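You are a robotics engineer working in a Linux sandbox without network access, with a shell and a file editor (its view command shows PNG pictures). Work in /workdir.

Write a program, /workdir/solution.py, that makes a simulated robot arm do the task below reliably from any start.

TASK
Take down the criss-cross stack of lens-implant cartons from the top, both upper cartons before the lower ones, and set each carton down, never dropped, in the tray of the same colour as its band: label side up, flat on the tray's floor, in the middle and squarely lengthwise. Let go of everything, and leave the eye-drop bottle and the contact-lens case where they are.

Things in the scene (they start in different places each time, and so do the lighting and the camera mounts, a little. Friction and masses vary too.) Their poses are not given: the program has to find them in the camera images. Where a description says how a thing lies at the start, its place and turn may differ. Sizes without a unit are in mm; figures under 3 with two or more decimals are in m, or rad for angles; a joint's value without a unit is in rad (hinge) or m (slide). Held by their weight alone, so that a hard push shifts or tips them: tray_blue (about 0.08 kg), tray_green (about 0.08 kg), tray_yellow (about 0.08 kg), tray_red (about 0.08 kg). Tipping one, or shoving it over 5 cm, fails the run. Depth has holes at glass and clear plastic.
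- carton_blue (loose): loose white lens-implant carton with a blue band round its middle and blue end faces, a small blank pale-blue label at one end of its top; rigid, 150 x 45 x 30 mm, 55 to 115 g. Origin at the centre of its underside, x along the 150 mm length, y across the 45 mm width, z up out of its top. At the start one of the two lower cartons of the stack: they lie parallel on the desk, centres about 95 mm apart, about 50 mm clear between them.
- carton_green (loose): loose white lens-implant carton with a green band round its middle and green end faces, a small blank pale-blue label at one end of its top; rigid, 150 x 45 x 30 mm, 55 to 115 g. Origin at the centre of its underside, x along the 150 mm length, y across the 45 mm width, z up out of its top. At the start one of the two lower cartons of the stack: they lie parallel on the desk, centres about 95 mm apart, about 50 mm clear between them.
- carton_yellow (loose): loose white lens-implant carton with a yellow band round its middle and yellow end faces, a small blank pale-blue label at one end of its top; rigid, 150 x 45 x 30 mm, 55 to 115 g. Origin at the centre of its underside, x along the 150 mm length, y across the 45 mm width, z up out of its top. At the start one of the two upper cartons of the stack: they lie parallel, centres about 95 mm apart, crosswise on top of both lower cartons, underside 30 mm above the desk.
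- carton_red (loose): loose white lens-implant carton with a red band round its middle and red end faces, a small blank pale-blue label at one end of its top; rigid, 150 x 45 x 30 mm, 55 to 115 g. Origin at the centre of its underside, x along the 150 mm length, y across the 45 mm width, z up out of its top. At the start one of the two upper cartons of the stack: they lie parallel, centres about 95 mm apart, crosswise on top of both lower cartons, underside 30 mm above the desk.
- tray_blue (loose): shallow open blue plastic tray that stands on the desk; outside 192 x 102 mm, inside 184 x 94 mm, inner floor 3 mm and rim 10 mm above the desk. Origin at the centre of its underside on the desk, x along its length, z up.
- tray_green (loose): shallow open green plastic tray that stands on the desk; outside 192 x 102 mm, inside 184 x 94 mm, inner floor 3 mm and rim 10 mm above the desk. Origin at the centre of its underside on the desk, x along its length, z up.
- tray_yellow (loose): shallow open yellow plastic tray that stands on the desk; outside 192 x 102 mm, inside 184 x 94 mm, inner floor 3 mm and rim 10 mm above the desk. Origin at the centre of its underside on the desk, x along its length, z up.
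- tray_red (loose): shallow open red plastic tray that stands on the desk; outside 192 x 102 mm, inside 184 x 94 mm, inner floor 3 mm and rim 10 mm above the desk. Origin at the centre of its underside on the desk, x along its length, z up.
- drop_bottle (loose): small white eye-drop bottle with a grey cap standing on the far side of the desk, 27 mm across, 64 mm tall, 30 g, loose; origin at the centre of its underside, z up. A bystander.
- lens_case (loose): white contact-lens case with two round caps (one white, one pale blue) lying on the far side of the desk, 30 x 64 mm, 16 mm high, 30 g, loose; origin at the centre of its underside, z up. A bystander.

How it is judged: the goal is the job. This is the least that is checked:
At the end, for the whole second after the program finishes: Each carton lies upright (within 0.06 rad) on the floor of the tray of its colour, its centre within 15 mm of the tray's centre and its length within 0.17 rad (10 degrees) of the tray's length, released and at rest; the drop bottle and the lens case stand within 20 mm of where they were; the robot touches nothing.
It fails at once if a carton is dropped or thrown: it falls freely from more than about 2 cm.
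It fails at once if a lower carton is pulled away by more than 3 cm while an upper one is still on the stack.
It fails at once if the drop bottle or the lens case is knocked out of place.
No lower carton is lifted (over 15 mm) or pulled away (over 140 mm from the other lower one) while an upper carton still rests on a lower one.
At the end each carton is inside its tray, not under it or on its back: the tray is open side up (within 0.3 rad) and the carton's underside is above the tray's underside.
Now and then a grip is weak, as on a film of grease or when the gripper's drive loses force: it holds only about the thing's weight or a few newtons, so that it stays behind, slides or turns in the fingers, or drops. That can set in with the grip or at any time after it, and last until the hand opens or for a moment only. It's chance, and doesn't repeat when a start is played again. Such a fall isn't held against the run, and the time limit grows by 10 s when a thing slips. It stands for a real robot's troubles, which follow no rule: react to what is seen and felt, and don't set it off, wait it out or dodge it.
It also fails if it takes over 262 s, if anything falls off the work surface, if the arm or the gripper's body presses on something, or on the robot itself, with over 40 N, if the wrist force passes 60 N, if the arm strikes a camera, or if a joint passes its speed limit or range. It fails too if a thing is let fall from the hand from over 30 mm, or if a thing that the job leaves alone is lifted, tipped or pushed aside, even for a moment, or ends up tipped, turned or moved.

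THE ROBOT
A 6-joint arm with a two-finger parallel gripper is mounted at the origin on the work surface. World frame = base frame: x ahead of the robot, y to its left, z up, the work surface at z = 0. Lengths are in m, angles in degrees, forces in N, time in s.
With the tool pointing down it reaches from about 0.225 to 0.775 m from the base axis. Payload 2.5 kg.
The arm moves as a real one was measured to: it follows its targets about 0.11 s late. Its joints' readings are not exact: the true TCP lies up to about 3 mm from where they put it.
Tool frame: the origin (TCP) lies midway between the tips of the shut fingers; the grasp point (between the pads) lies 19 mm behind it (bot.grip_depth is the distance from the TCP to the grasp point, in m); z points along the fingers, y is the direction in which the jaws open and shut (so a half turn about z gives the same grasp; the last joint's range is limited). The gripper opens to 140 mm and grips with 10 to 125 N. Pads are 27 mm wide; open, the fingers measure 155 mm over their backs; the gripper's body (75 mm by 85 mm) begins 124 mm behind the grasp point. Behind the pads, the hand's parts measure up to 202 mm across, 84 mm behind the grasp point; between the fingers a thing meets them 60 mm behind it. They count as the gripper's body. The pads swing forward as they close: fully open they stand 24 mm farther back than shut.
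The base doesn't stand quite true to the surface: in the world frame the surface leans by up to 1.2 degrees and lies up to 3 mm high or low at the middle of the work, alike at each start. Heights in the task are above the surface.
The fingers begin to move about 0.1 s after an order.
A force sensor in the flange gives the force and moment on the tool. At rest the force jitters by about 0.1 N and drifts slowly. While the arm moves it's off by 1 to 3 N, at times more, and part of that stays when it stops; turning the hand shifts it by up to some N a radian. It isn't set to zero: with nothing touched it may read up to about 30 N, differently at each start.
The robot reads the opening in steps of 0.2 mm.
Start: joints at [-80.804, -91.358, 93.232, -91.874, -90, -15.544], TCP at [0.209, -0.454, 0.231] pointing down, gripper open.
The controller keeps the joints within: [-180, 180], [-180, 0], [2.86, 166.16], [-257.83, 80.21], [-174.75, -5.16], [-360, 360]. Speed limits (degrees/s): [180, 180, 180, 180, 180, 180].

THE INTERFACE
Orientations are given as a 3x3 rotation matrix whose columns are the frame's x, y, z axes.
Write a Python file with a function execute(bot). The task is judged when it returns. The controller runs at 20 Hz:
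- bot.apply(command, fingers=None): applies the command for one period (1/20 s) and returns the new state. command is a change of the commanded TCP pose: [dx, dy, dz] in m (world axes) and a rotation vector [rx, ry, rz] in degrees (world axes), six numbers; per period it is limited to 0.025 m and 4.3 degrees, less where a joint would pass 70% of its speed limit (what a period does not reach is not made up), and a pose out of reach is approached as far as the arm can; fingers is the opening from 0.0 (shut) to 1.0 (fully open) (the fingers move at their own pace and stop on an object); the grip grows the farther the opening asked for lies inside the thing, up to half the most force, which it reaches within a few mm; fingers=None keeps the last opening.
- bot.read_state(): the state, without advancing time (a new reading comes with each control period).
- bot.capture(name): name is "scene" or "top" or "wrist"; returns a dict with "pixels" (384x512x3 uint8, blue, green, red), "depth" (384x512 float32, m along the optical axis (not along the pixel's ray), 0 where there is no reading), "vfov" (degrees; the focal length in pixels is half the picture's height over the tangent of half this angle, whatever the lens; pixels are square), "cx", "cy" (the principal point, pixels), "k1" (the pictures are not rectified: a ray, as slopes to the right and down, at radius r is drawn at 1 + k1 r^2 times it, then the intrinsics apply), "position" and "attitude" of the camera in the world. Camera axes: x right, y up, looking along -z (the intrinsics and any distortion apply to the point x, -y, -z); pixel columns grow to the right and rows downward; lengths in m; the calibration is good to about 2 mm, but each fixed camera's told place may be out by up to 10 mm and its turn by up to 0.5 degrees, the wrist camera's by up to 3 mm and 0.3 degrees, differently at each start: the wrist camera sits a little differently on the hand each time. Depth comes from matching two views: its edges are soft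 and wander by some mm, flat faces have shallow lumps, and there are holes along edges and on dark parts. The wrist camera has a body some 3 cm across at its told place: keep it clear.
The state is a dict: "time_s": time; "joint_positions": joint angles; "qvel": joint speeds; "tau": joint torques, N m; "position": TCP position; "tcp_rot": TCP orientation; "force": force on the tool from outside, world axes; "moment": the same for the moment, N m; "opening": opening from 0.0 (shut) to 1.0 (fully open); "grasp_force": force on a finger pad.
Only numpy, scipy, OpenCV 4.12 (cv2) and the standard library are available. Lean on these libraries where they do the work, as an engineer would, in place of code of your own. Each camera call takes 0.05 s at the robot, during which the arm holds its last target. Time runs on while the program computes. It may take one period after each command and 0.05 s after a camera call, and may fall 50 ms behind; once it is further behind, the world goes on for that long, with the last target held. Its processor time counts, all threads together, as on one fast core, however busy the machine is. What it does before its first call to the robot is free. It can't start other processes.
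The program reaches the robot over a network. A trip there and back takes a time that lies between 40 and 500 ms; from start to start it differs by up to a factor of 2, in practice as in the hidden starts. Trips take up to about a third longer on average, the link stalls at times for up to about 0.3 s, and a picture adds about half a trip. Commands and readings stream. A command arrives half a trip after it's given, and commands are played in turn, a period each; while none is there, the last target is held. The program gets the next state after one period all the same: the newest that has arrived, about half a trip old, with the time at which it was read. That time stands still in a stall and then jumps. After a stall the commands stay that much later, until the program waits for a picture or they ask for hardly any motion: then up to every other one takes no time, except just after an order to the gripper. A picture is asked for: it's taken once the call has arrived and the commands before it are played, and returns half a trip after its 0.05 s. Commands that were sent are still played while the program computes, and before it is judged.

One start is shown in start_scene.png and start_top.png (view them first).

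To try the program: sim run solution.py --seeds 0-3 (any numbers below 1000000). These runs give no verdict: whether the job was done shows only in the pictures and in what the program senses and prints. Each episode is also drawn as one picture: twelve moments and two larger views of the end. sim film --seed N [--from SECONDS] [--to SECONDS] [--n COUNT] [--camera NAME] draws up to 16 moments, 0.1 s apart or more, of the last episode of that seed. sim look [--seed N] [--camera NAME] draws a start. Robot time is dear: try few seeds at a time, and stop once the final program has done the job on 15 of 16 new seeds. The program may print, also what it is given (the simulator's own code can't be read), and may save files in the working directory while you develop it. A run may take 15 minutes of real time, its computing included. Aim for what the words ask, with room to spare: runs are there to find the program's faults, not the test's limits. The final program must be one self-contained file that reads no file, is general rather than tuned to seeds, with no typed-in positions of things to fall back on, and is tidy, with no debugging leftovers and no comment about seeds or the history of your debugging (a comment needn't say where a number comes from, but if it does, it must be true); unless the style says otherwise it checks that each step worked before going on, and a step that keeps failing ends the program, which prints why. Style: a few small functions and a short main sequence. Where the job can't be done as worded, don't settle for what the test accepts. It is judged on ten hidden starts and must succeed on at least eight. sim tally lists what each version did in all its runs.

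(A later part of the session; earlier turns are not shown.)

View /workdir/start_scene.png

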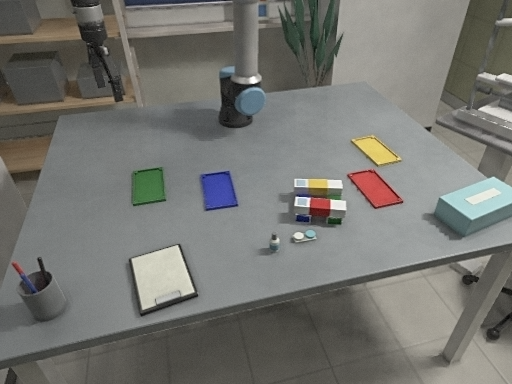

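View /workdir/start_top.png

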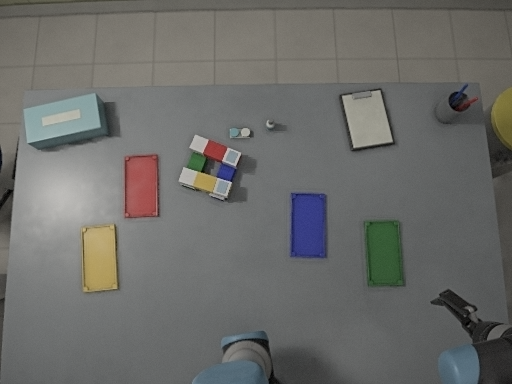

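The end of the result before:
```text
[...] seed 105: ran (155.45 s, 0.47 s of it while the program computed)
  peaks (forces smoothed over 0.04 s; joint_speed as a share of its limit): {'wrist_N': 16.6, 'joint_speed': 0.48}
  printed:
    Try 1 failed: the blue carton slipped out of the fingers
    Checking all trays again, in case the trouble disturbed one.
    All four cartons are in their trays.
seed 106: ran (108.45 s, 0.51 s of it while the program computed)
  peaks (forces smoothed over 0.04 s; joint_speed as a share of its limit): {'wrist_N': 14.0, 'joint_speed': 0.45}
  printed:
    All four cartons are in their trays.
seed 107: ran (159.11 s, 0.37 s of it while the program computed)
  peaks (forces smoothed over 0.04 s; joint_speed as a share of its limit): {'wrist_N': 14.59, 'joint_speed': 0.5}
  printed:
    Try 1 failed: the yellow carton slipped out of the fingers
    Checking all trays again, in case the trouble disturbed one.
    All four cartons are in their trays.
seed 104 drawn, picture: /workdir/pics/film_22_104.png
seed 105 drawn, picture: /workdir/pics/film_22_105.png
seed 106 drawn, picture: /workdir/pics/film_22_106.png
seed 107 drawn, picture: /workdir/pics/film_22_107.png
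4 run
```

```bash
cd /workdir; sim run solution.py --seeds 108-111; sim run solution.py --seeds 112-115
python3 - <<'E'
import cv2,glob,numpy as np
for name,rng in(('m',range(100,108)),('m2',range(108,116))):
    o=[]
    for s in rng:
        a=cv2.imread(sorted(glob.glob(f'pics/film_*_{s}.png'))[-1])
        t=np.vstack([np.hstack([a[:225,:300],a[450:675,900:]]),a[755:1075,600:]]);cv2.putText(t,str(s),(5,260),0,1,(0,255,255),2);o.append(t)
    cv2.imwrite(name+'.png',np.vstack([np.hstack(o[:4]),np.hstack(o[4:])]))
E
```

View /workdir/m.png

View /workdir/m2.png

```text
seed 108: ran (99.67 s, 0.24 s of it while the program computed)
  peaks (forces smoothed over 0.04 s; joint_speed as a share of its limit): {'wrist_N': 32.93, 'joint_speed': 0.47}
  printed:
    All four cartons are in their trays.
seed 109: ran (162.8 s, 0.42 s of it while the program computed)
  peaks (forces smoothed over 0.04 s; joint_speed as a share of its limit): {'wrist_N': 15.4, 'joint_speed': 0.48}
  printed:
    Try 1 failed: the red carton shifted in the fingers and was put back
    Try 2 failed: the red carton slipped out of the fingers
    Checking all trays again, in case the trouble disturbed one.
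    All four cartons are in their trays.
seed 110: ran (103.87 s, 0.12 s of it while the program computed)
  peaks (forces smoothed over 0.04 s; joint_speed as a share of its limit): {'wrist_N': 15.12, 'joint_speed': 0.4}
  printed:
    All four cartons are in their trays.
seed 111: ran (163.8 s, 0.6 s of it while the program computed)
  peaks (forces smoothed over 0.04 s; joint_speed as a share of its limit): {'wrist_N': 14.62, 'joint_speed': 0.4}
  printed:
    Try 1 failed: the green carton slipped out of the fingers
    Try 1 failed: the blue carton slipped out of the fingers
    Checking all trays again, in case the trouble disturbed one.
    All four cartons are in their trays.
seed 108 drawn, picture: /workdir/pics/film_26_108.png
seed 109 drawn, picture: /workdir/pics/film_26_109.png
seed 110 drawn, picture: /workdir/pics/film_26_110.png
seed 111 drawn, picture: /workdir/pics/film_26_111.png
4 run
seed 112: ran (166.41 s, 0.44 s of it while the program computed)
  peaks (forces smoothed over 0.04 s; joint_speed as a share of its limit): {'wrist_N': 14.87, 'joint_speed': 0.48}
  printed:
    Try 1 failed: the blue carton slipped out of the fingers
    Checking all trays again, in case the trouble disturbed one.
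    All four cartons are in their trays.
seed 113: ran (163.31 s, 0.43 s of it while the program computed)
  peaks (forces smoothed over 0.04 s; joint_speed as a share of its limit): {'wrist_N': 16.06, 'joint_speed': 0.44}
  printed:
    Try 1 failed: the red carton slipped out of the fingers
    Checking all trays again, in case the trouble disturbed one.
    All four cartons are in their trays.
seed 114: ran (120.63 s, 0.2 s of it while the program computed)
  peaks (forces smoothed over 0.04 s; joint_speed as a share of its limit): {'wrist_N': 16.3, 'joint_speed': 0.5}
  printed:
    All four cartons are in their trays.
seed 115: ran (124.44 s, 0.08 s of it while the program computed)
  peaks (forces smoothed over 0.04 s; joint_speed as a share of its limit): {'wrist_N': 15.02, 'joint_speed': 0.41}
  printed:
    All four cartons are in their trays.
seed 112 drawn, picture: /workdir/pics/film_30_112.png
seed 113 drawn, picture: /workdir/pics/film_30_113.png
seed 114 drawn, picture: /workdir/pics/film_30_114.png
seed 115 drawn, picture: /workdir/pics/film_30_115.png
4 run
```

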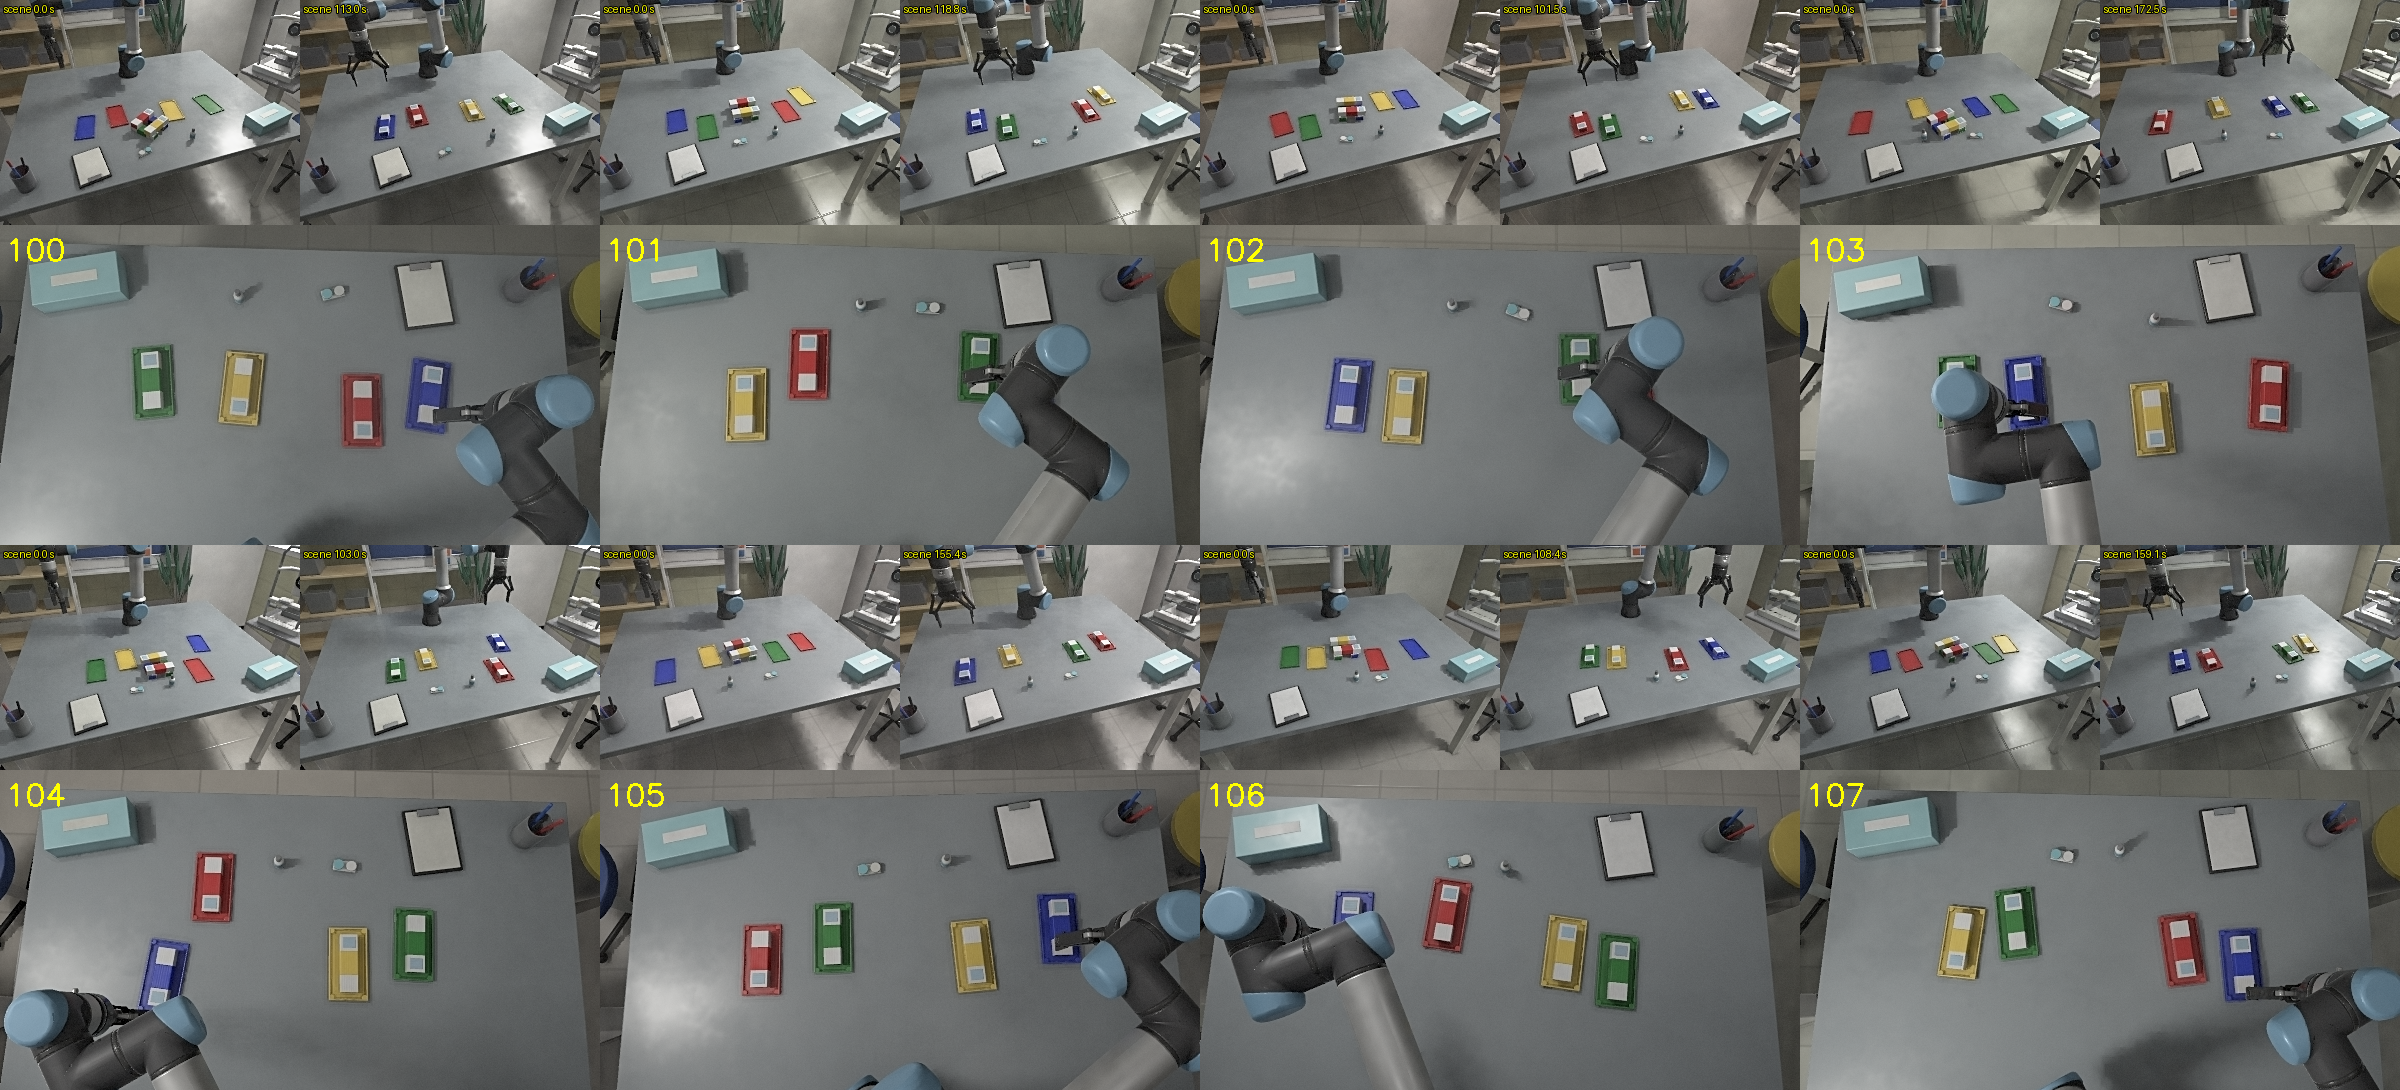

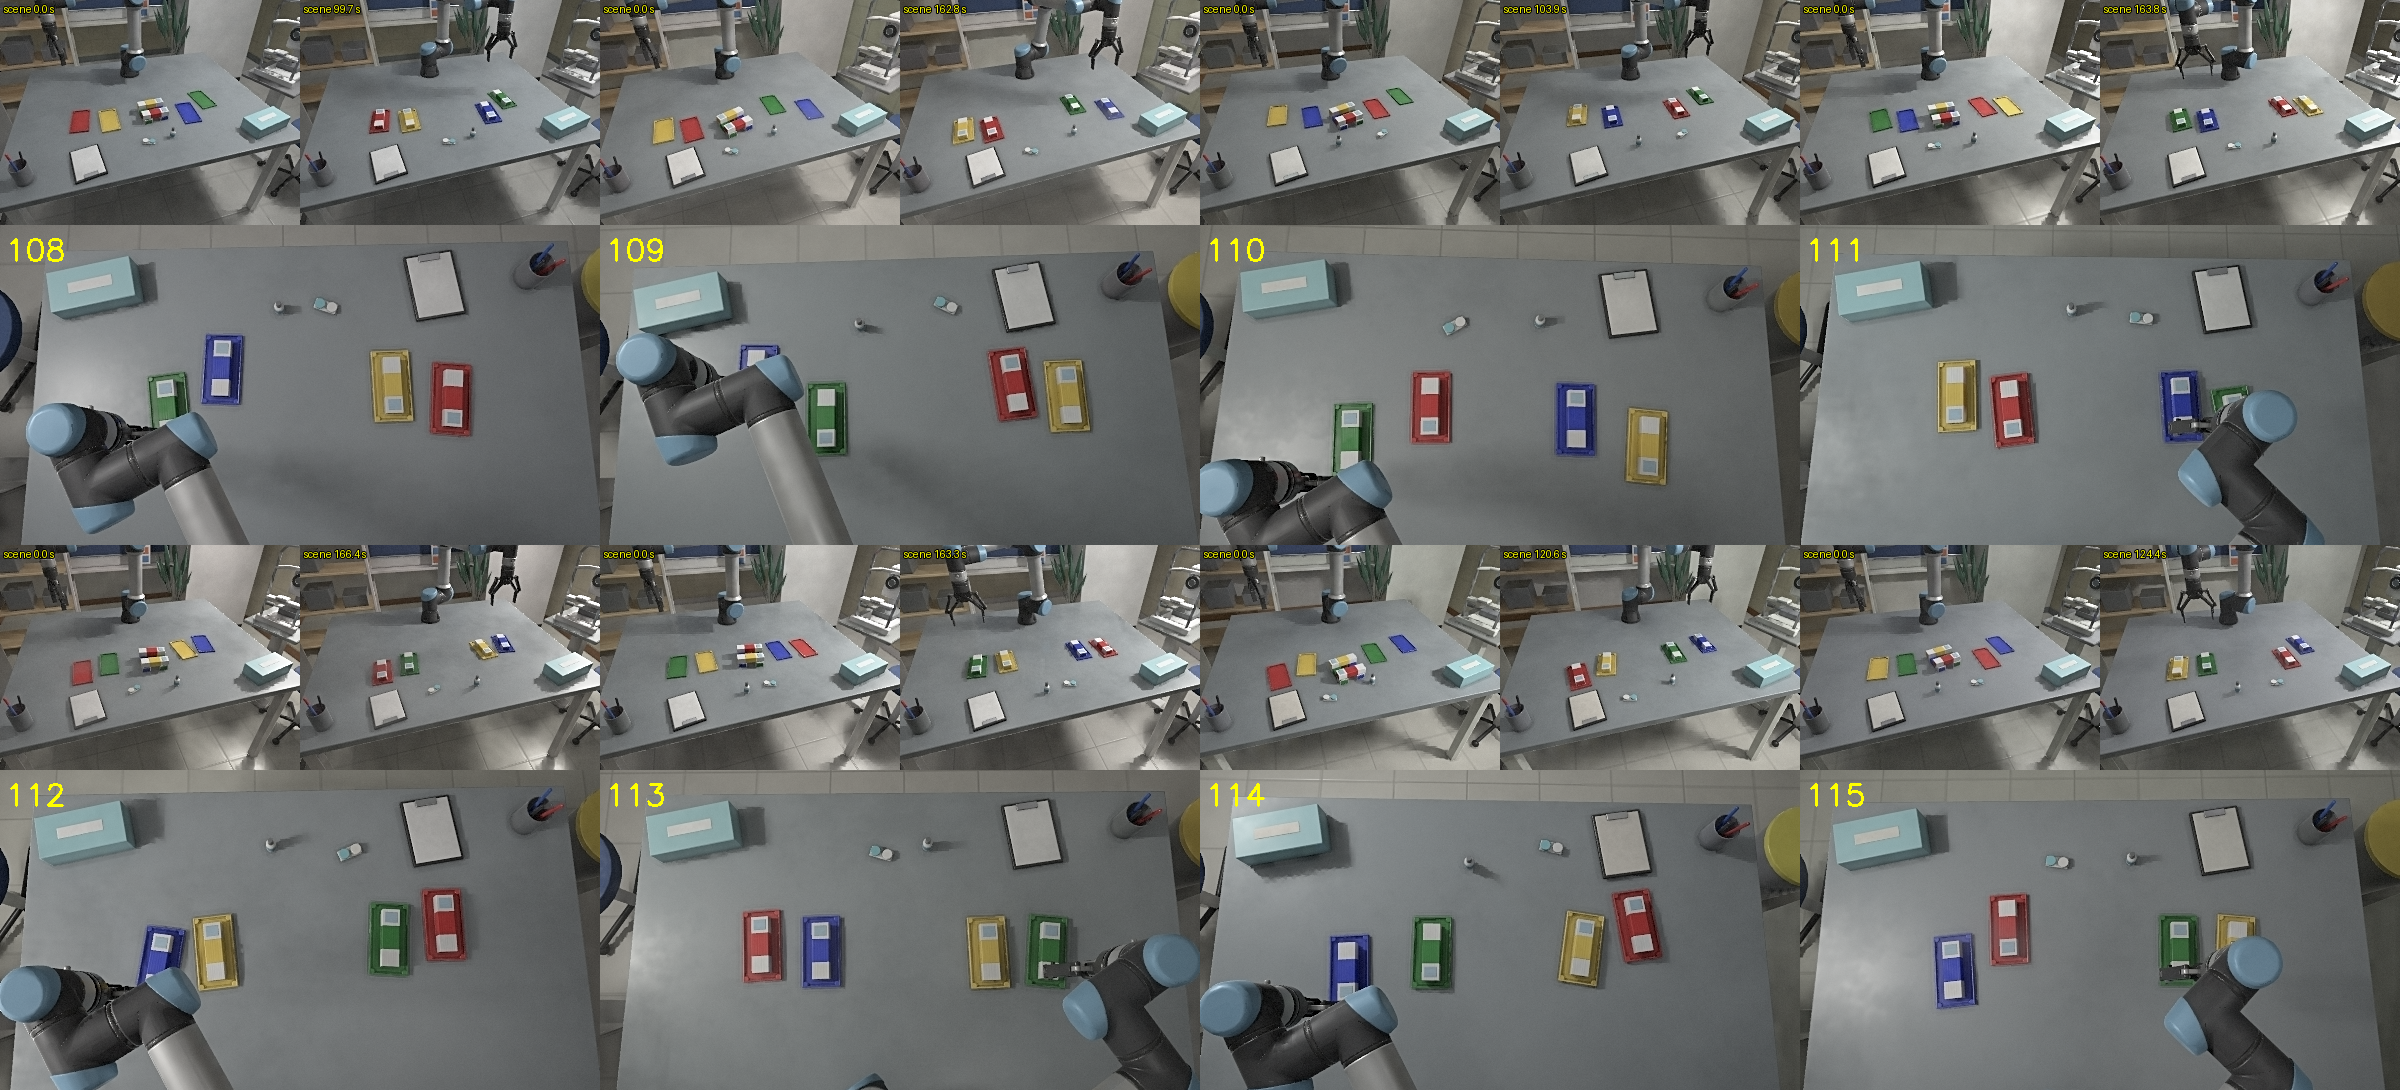

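```bash
cd /workdir; for r in "12 26" "36 51" "60 75" "84 99"; do set -- $r; sim film --seed 108 --from $1 --to $2 --n 16 --camera wrist; done; python3 -c "
import cv2,glob,numpy as np
im=[cv2.imread(f) for f in sorted(glob.glob('pics/part_*_108.png'))]
cv2.imwrite('m.png',np.vstack([np.hstack(im[:2]),np.hstack(im[2:])]))"; cat solution.py hook.py > dev.py; sim run dev.py --seeds 108
```

View /workdir/m.png

```text
picture: /workdir/pics/part_3_108.png
picture: /workdir/pics/part_4_108.png
picture: /workdir/pics/part_5_108.png
picture: /workdir/pics/part_6_108.png
seed 108: ran (102.2 s, 1.47 s of it while the program computed)
  peaks (forces smoothed over 0.04 s; joint_speed as a share of its limit): {'wrist_N': 14.6, 'joint_speed': 0.47}
  printed:
      3.5 #1 is_seated ('yellow', False)
      6.2 #2 plan_grip ([0.501, 0.026, 0.063], 'yaw -88 tilt 0.4', [-0.0, -0.0, -22.0], 0.069)
      13.6 #3 in_hand ([-0.9, 0.0, -21.6], 'pitch 0.0', 'z 0.072', 'grip 16.8')
      17.1 #4 in_hand ([-1.0, 0.0, -21.4], 'pitch -0.0', 'z 0.074', 'grip 16.8')
      25.9 #5 is_seated ('yellow', True, [-0.3, 0.2, 29.9], 'skew 0.1 tilt 0.0')
      27.9 #6 is_seated ('red', False)
      31.2 #7 plan_grip ([0.598, 0.027, 0.063], 'yaw -88 tilt 0.5', [0.0, 0.0, -22.0], 0.069)
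      39.0 #8 in_hand ([-0.4, 0.1, -21.6], 'pitch 0.0', 'z 0.075', 'grip 16.9')
      43.2 #9 in_hand ([-1.0, 0.2, -21.6], 'pitch 0.0', 'z 0.078', 'grip 16.9')
      52.2 #10 is_seated ('red', True, [-0.1, 0.1, 29.9], 'skew 0.1 tilt 0.1')
      56.4 #11 is_seated ('blue', False)
      58.5 #12 plan_grip ([0.543, 0.075, 0.032], 'yaw 4 tilt 0.5', [-0.0, -0.0, -22.0], 0.069)
      65.1 #13 in_hand ([-0.8, -0.0, -21.9], 'pitch 0.2', 'z 0.050', 'grip 16.9')
      67.5 #14 in_hand ([-0.6, 0.1, -21.7], 'pitch 0.2', 'z 0.049', 'grip 16.9')
      75.7 #15 is_seated ('blue', True, [0.8, -0.6, 29.9], 'skew 0.2 tilt 0.2')
      77.8 #16 is_seated ('green', False)
      81.0 #17 plan_grip ([0.551, -0.023, 0.033], 'yaw 4 tilt 0.6', [-0.0, 0.0, -22.0], 0.069)
      87.8 #18 in_hand ([-0.0, -0.2, -21.8], 'pitch 0.1', 'z 0.075', 'grip 16.9')
      91.7 #19 in_hand ([0.0, -0.6, -21.7], 'pitch 0.1', 'z 0.073', 'grip 16.9')
      100.6 #20 is_seated ('green', True, [-0.5, 0.1, 30.0], 'skew 0.4 tilt 0.3')
    All four cartons are in their trays.
    data/run_219342232.pkl
seed 108 drawn, picture: /workdir/pics/film_31_108.png
1 run
```

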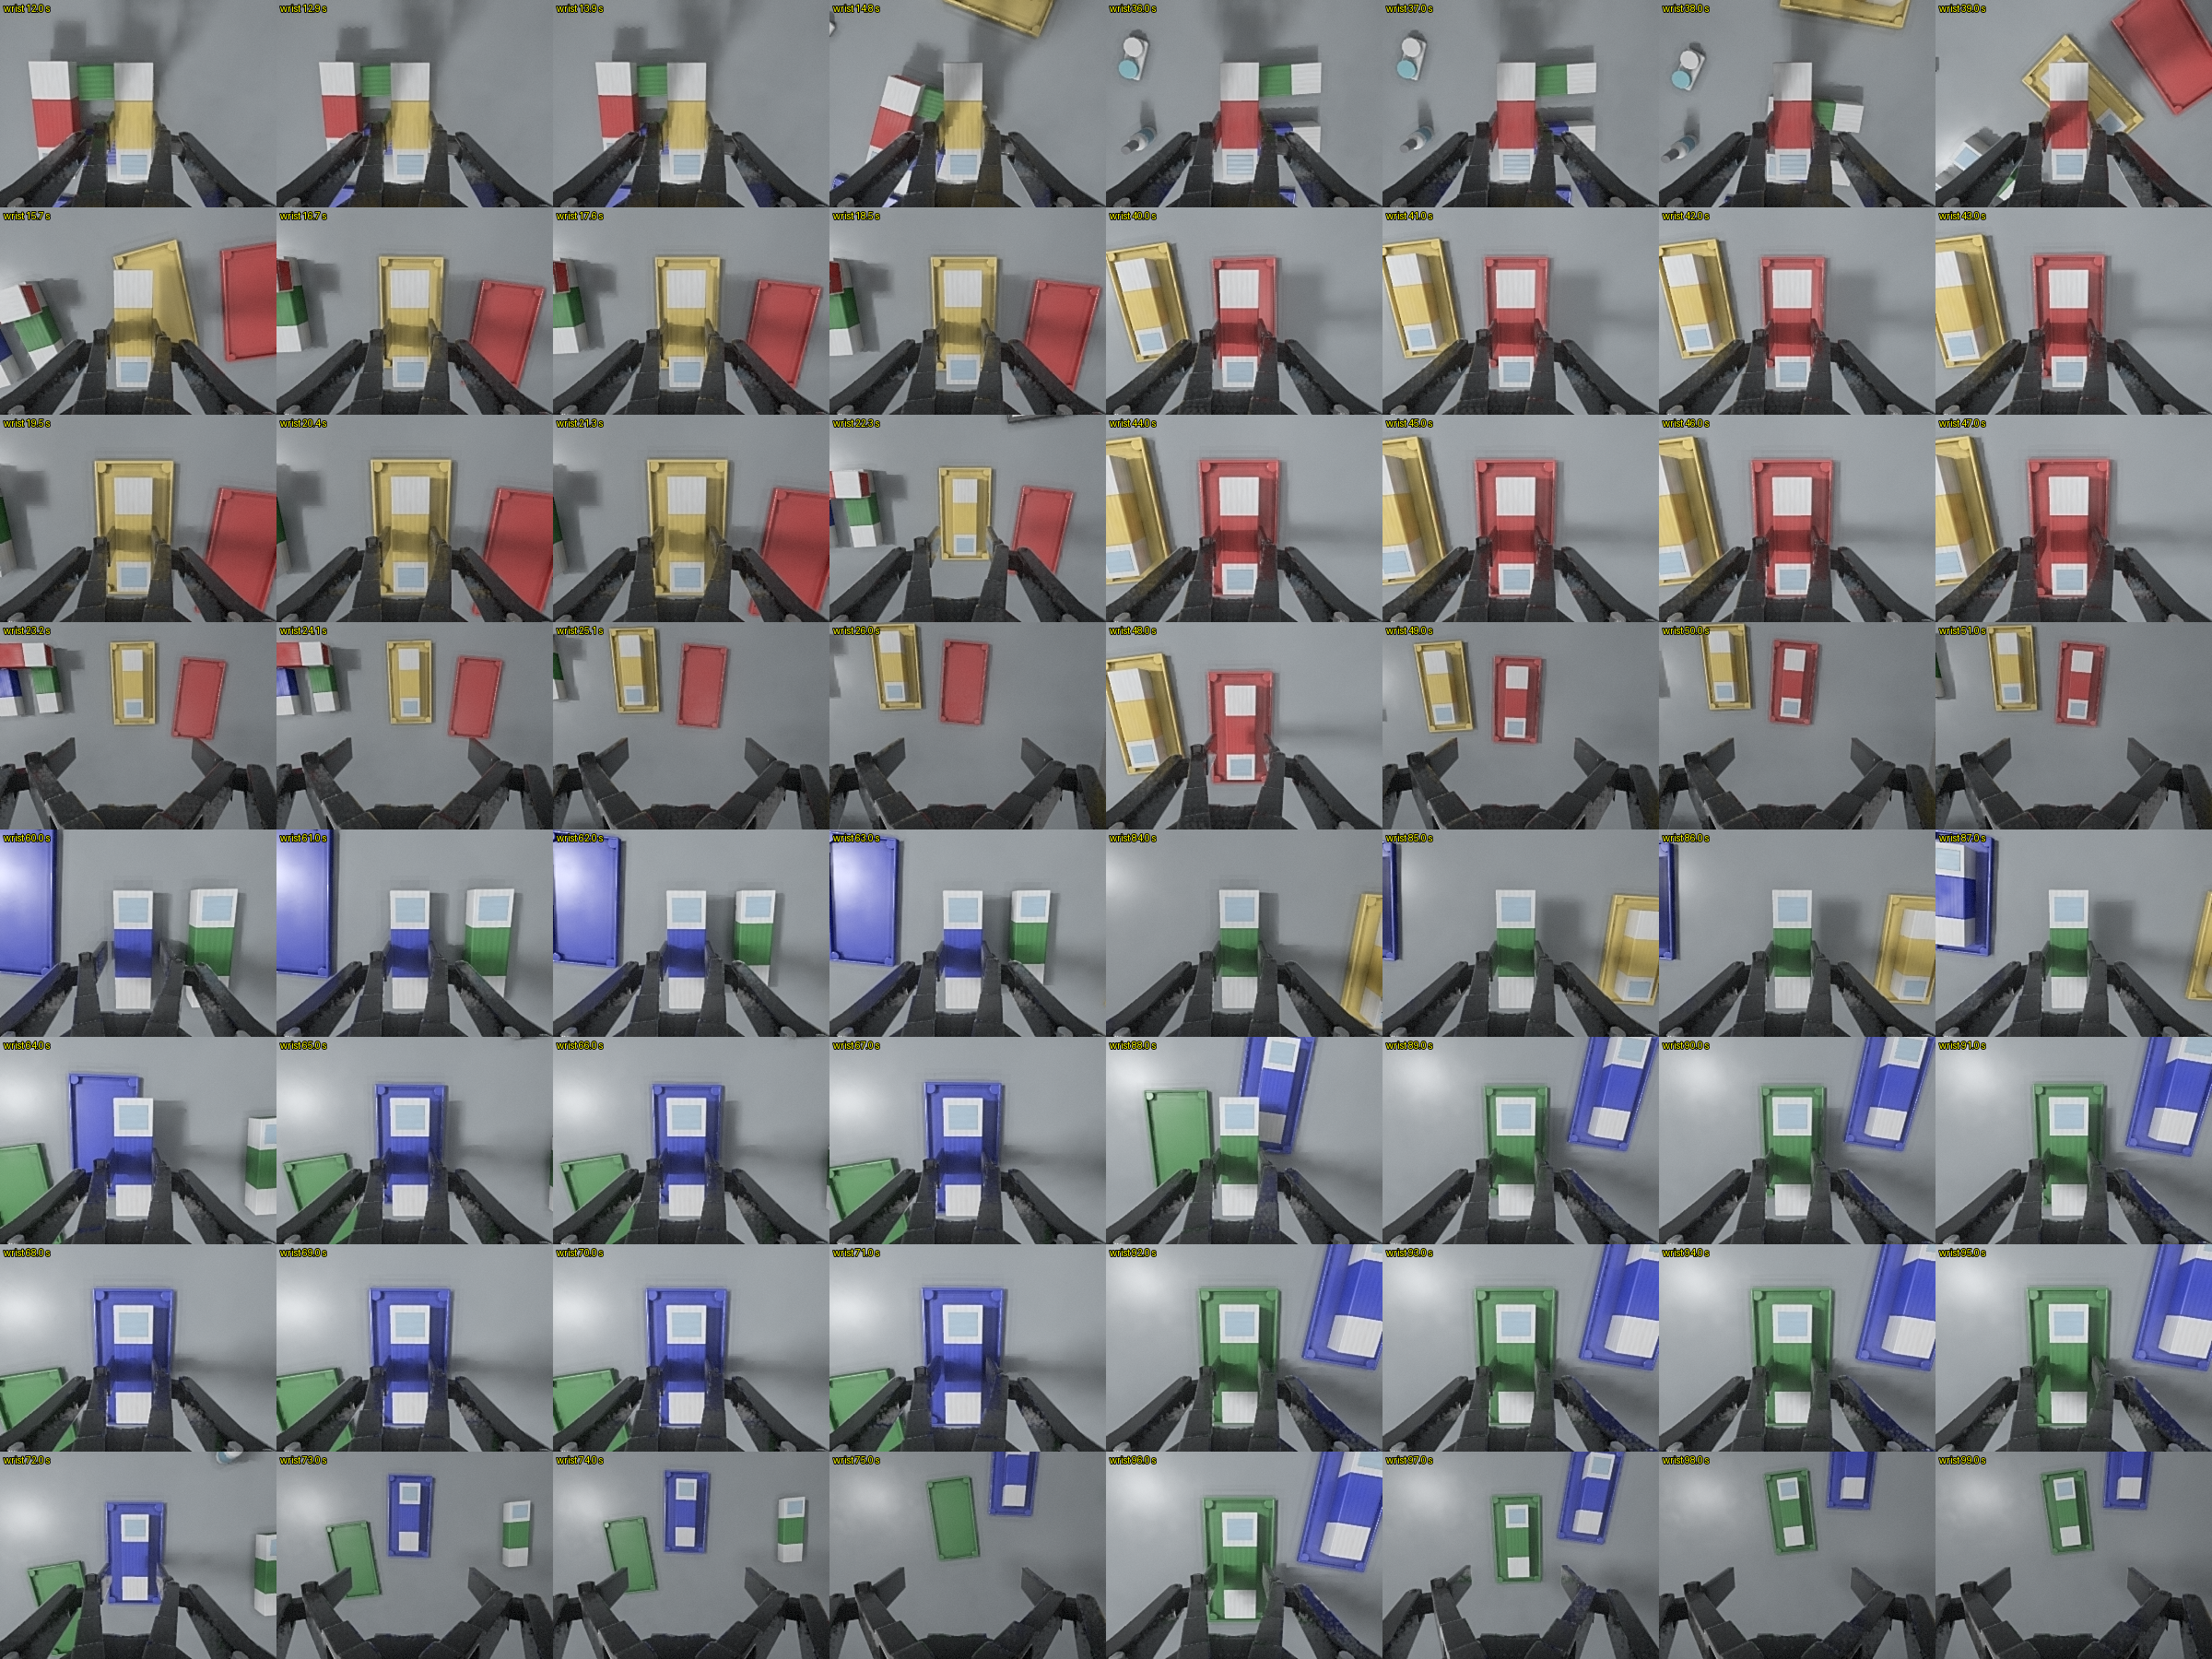

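```bash
cd /workdir; mkdir -p dev_files; mv arm.py perc.py ex*.py ed*.py inj*.py hook.py dev.py devi.py v.py lg.py m.png m2.png data dev_files/; rm -rf __pycache__; sim tally; grep -n -i "seed\|debug\|open(" solution.py; wc -l solution.py; tail -14 solution.py; ls
```

```text
version 1, ex1.py: 2 runs, on seeds 1-2; peak wrist force 2 N, highest fall 0 mm, largest shift of a thing to be left alone 0 mm
version 2, ex2.py: 1 runs, on seeds 3; peak wrist force 23 N, highest fall 0 mm, largest shift of a thing to be left alone 0 mm
version 3, dev.py: 4 runs, on seeds 4-7; peak wrist force 18 N, highest fall 6 mm, largest shift of a thing to be left alone 0 mm
version 4, devi.py: 3 runs, on seeds 8-10; peak wrist force 18 N, highest fall 34 mm, largest shift of a thing to be left alone 0 mm
version 5, devi.py: 2 runs, on seeds 4,6; peak wrist force 15 N, highest fall 15 mm, largest shift of a thing to be left alone 0 mm
version 6, devi.py: 1 runs, on seeds 7; peak wrist force 40 N, highest fall 3 mm, largest shift of a thing to be left alone 0 mm
version 7, devi.py: 1 runs, on seeds 11; peak wrist force 14 N, highest fall 0 mm, largest shift of a thing to be left alone 0 mm
version 8, solution.py as it stands: 16 runs, on seeds 100-115; peak wrist force 33 N, highest fall 0 mm, largest shift of a thing to be left alone 0 mm
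version 9, dev.py: 1 runs, on seeds 108; peak wrist force 15 N, highest fall 0 mm, largest shift of a thing to be left alone 0 mm
472 solution.py
            recover(arm, desk)
    raise StepFailed(f"the {colour} carton is not seated in its tray after {ATTEMPTS} tries")


def execute(bot):
    arm, desk = Arm(bot), Desk()
    try:
        survey(arm, desk)
        top_down = sorted(HUES, key=lambda colour: -desk.cartons[colour][2])
        while any([put_away(arm, desk, colour) for colour in top_down]):
            print("Checking all trays again, in case the trouble disturbed one.")
        print("All four cartons are in their trays.")
    except StepFailed as trouble:
        print(f"Stopped: {trouble}")
dev_files
pics
solution.py
start_scene.png
start_top.png
```

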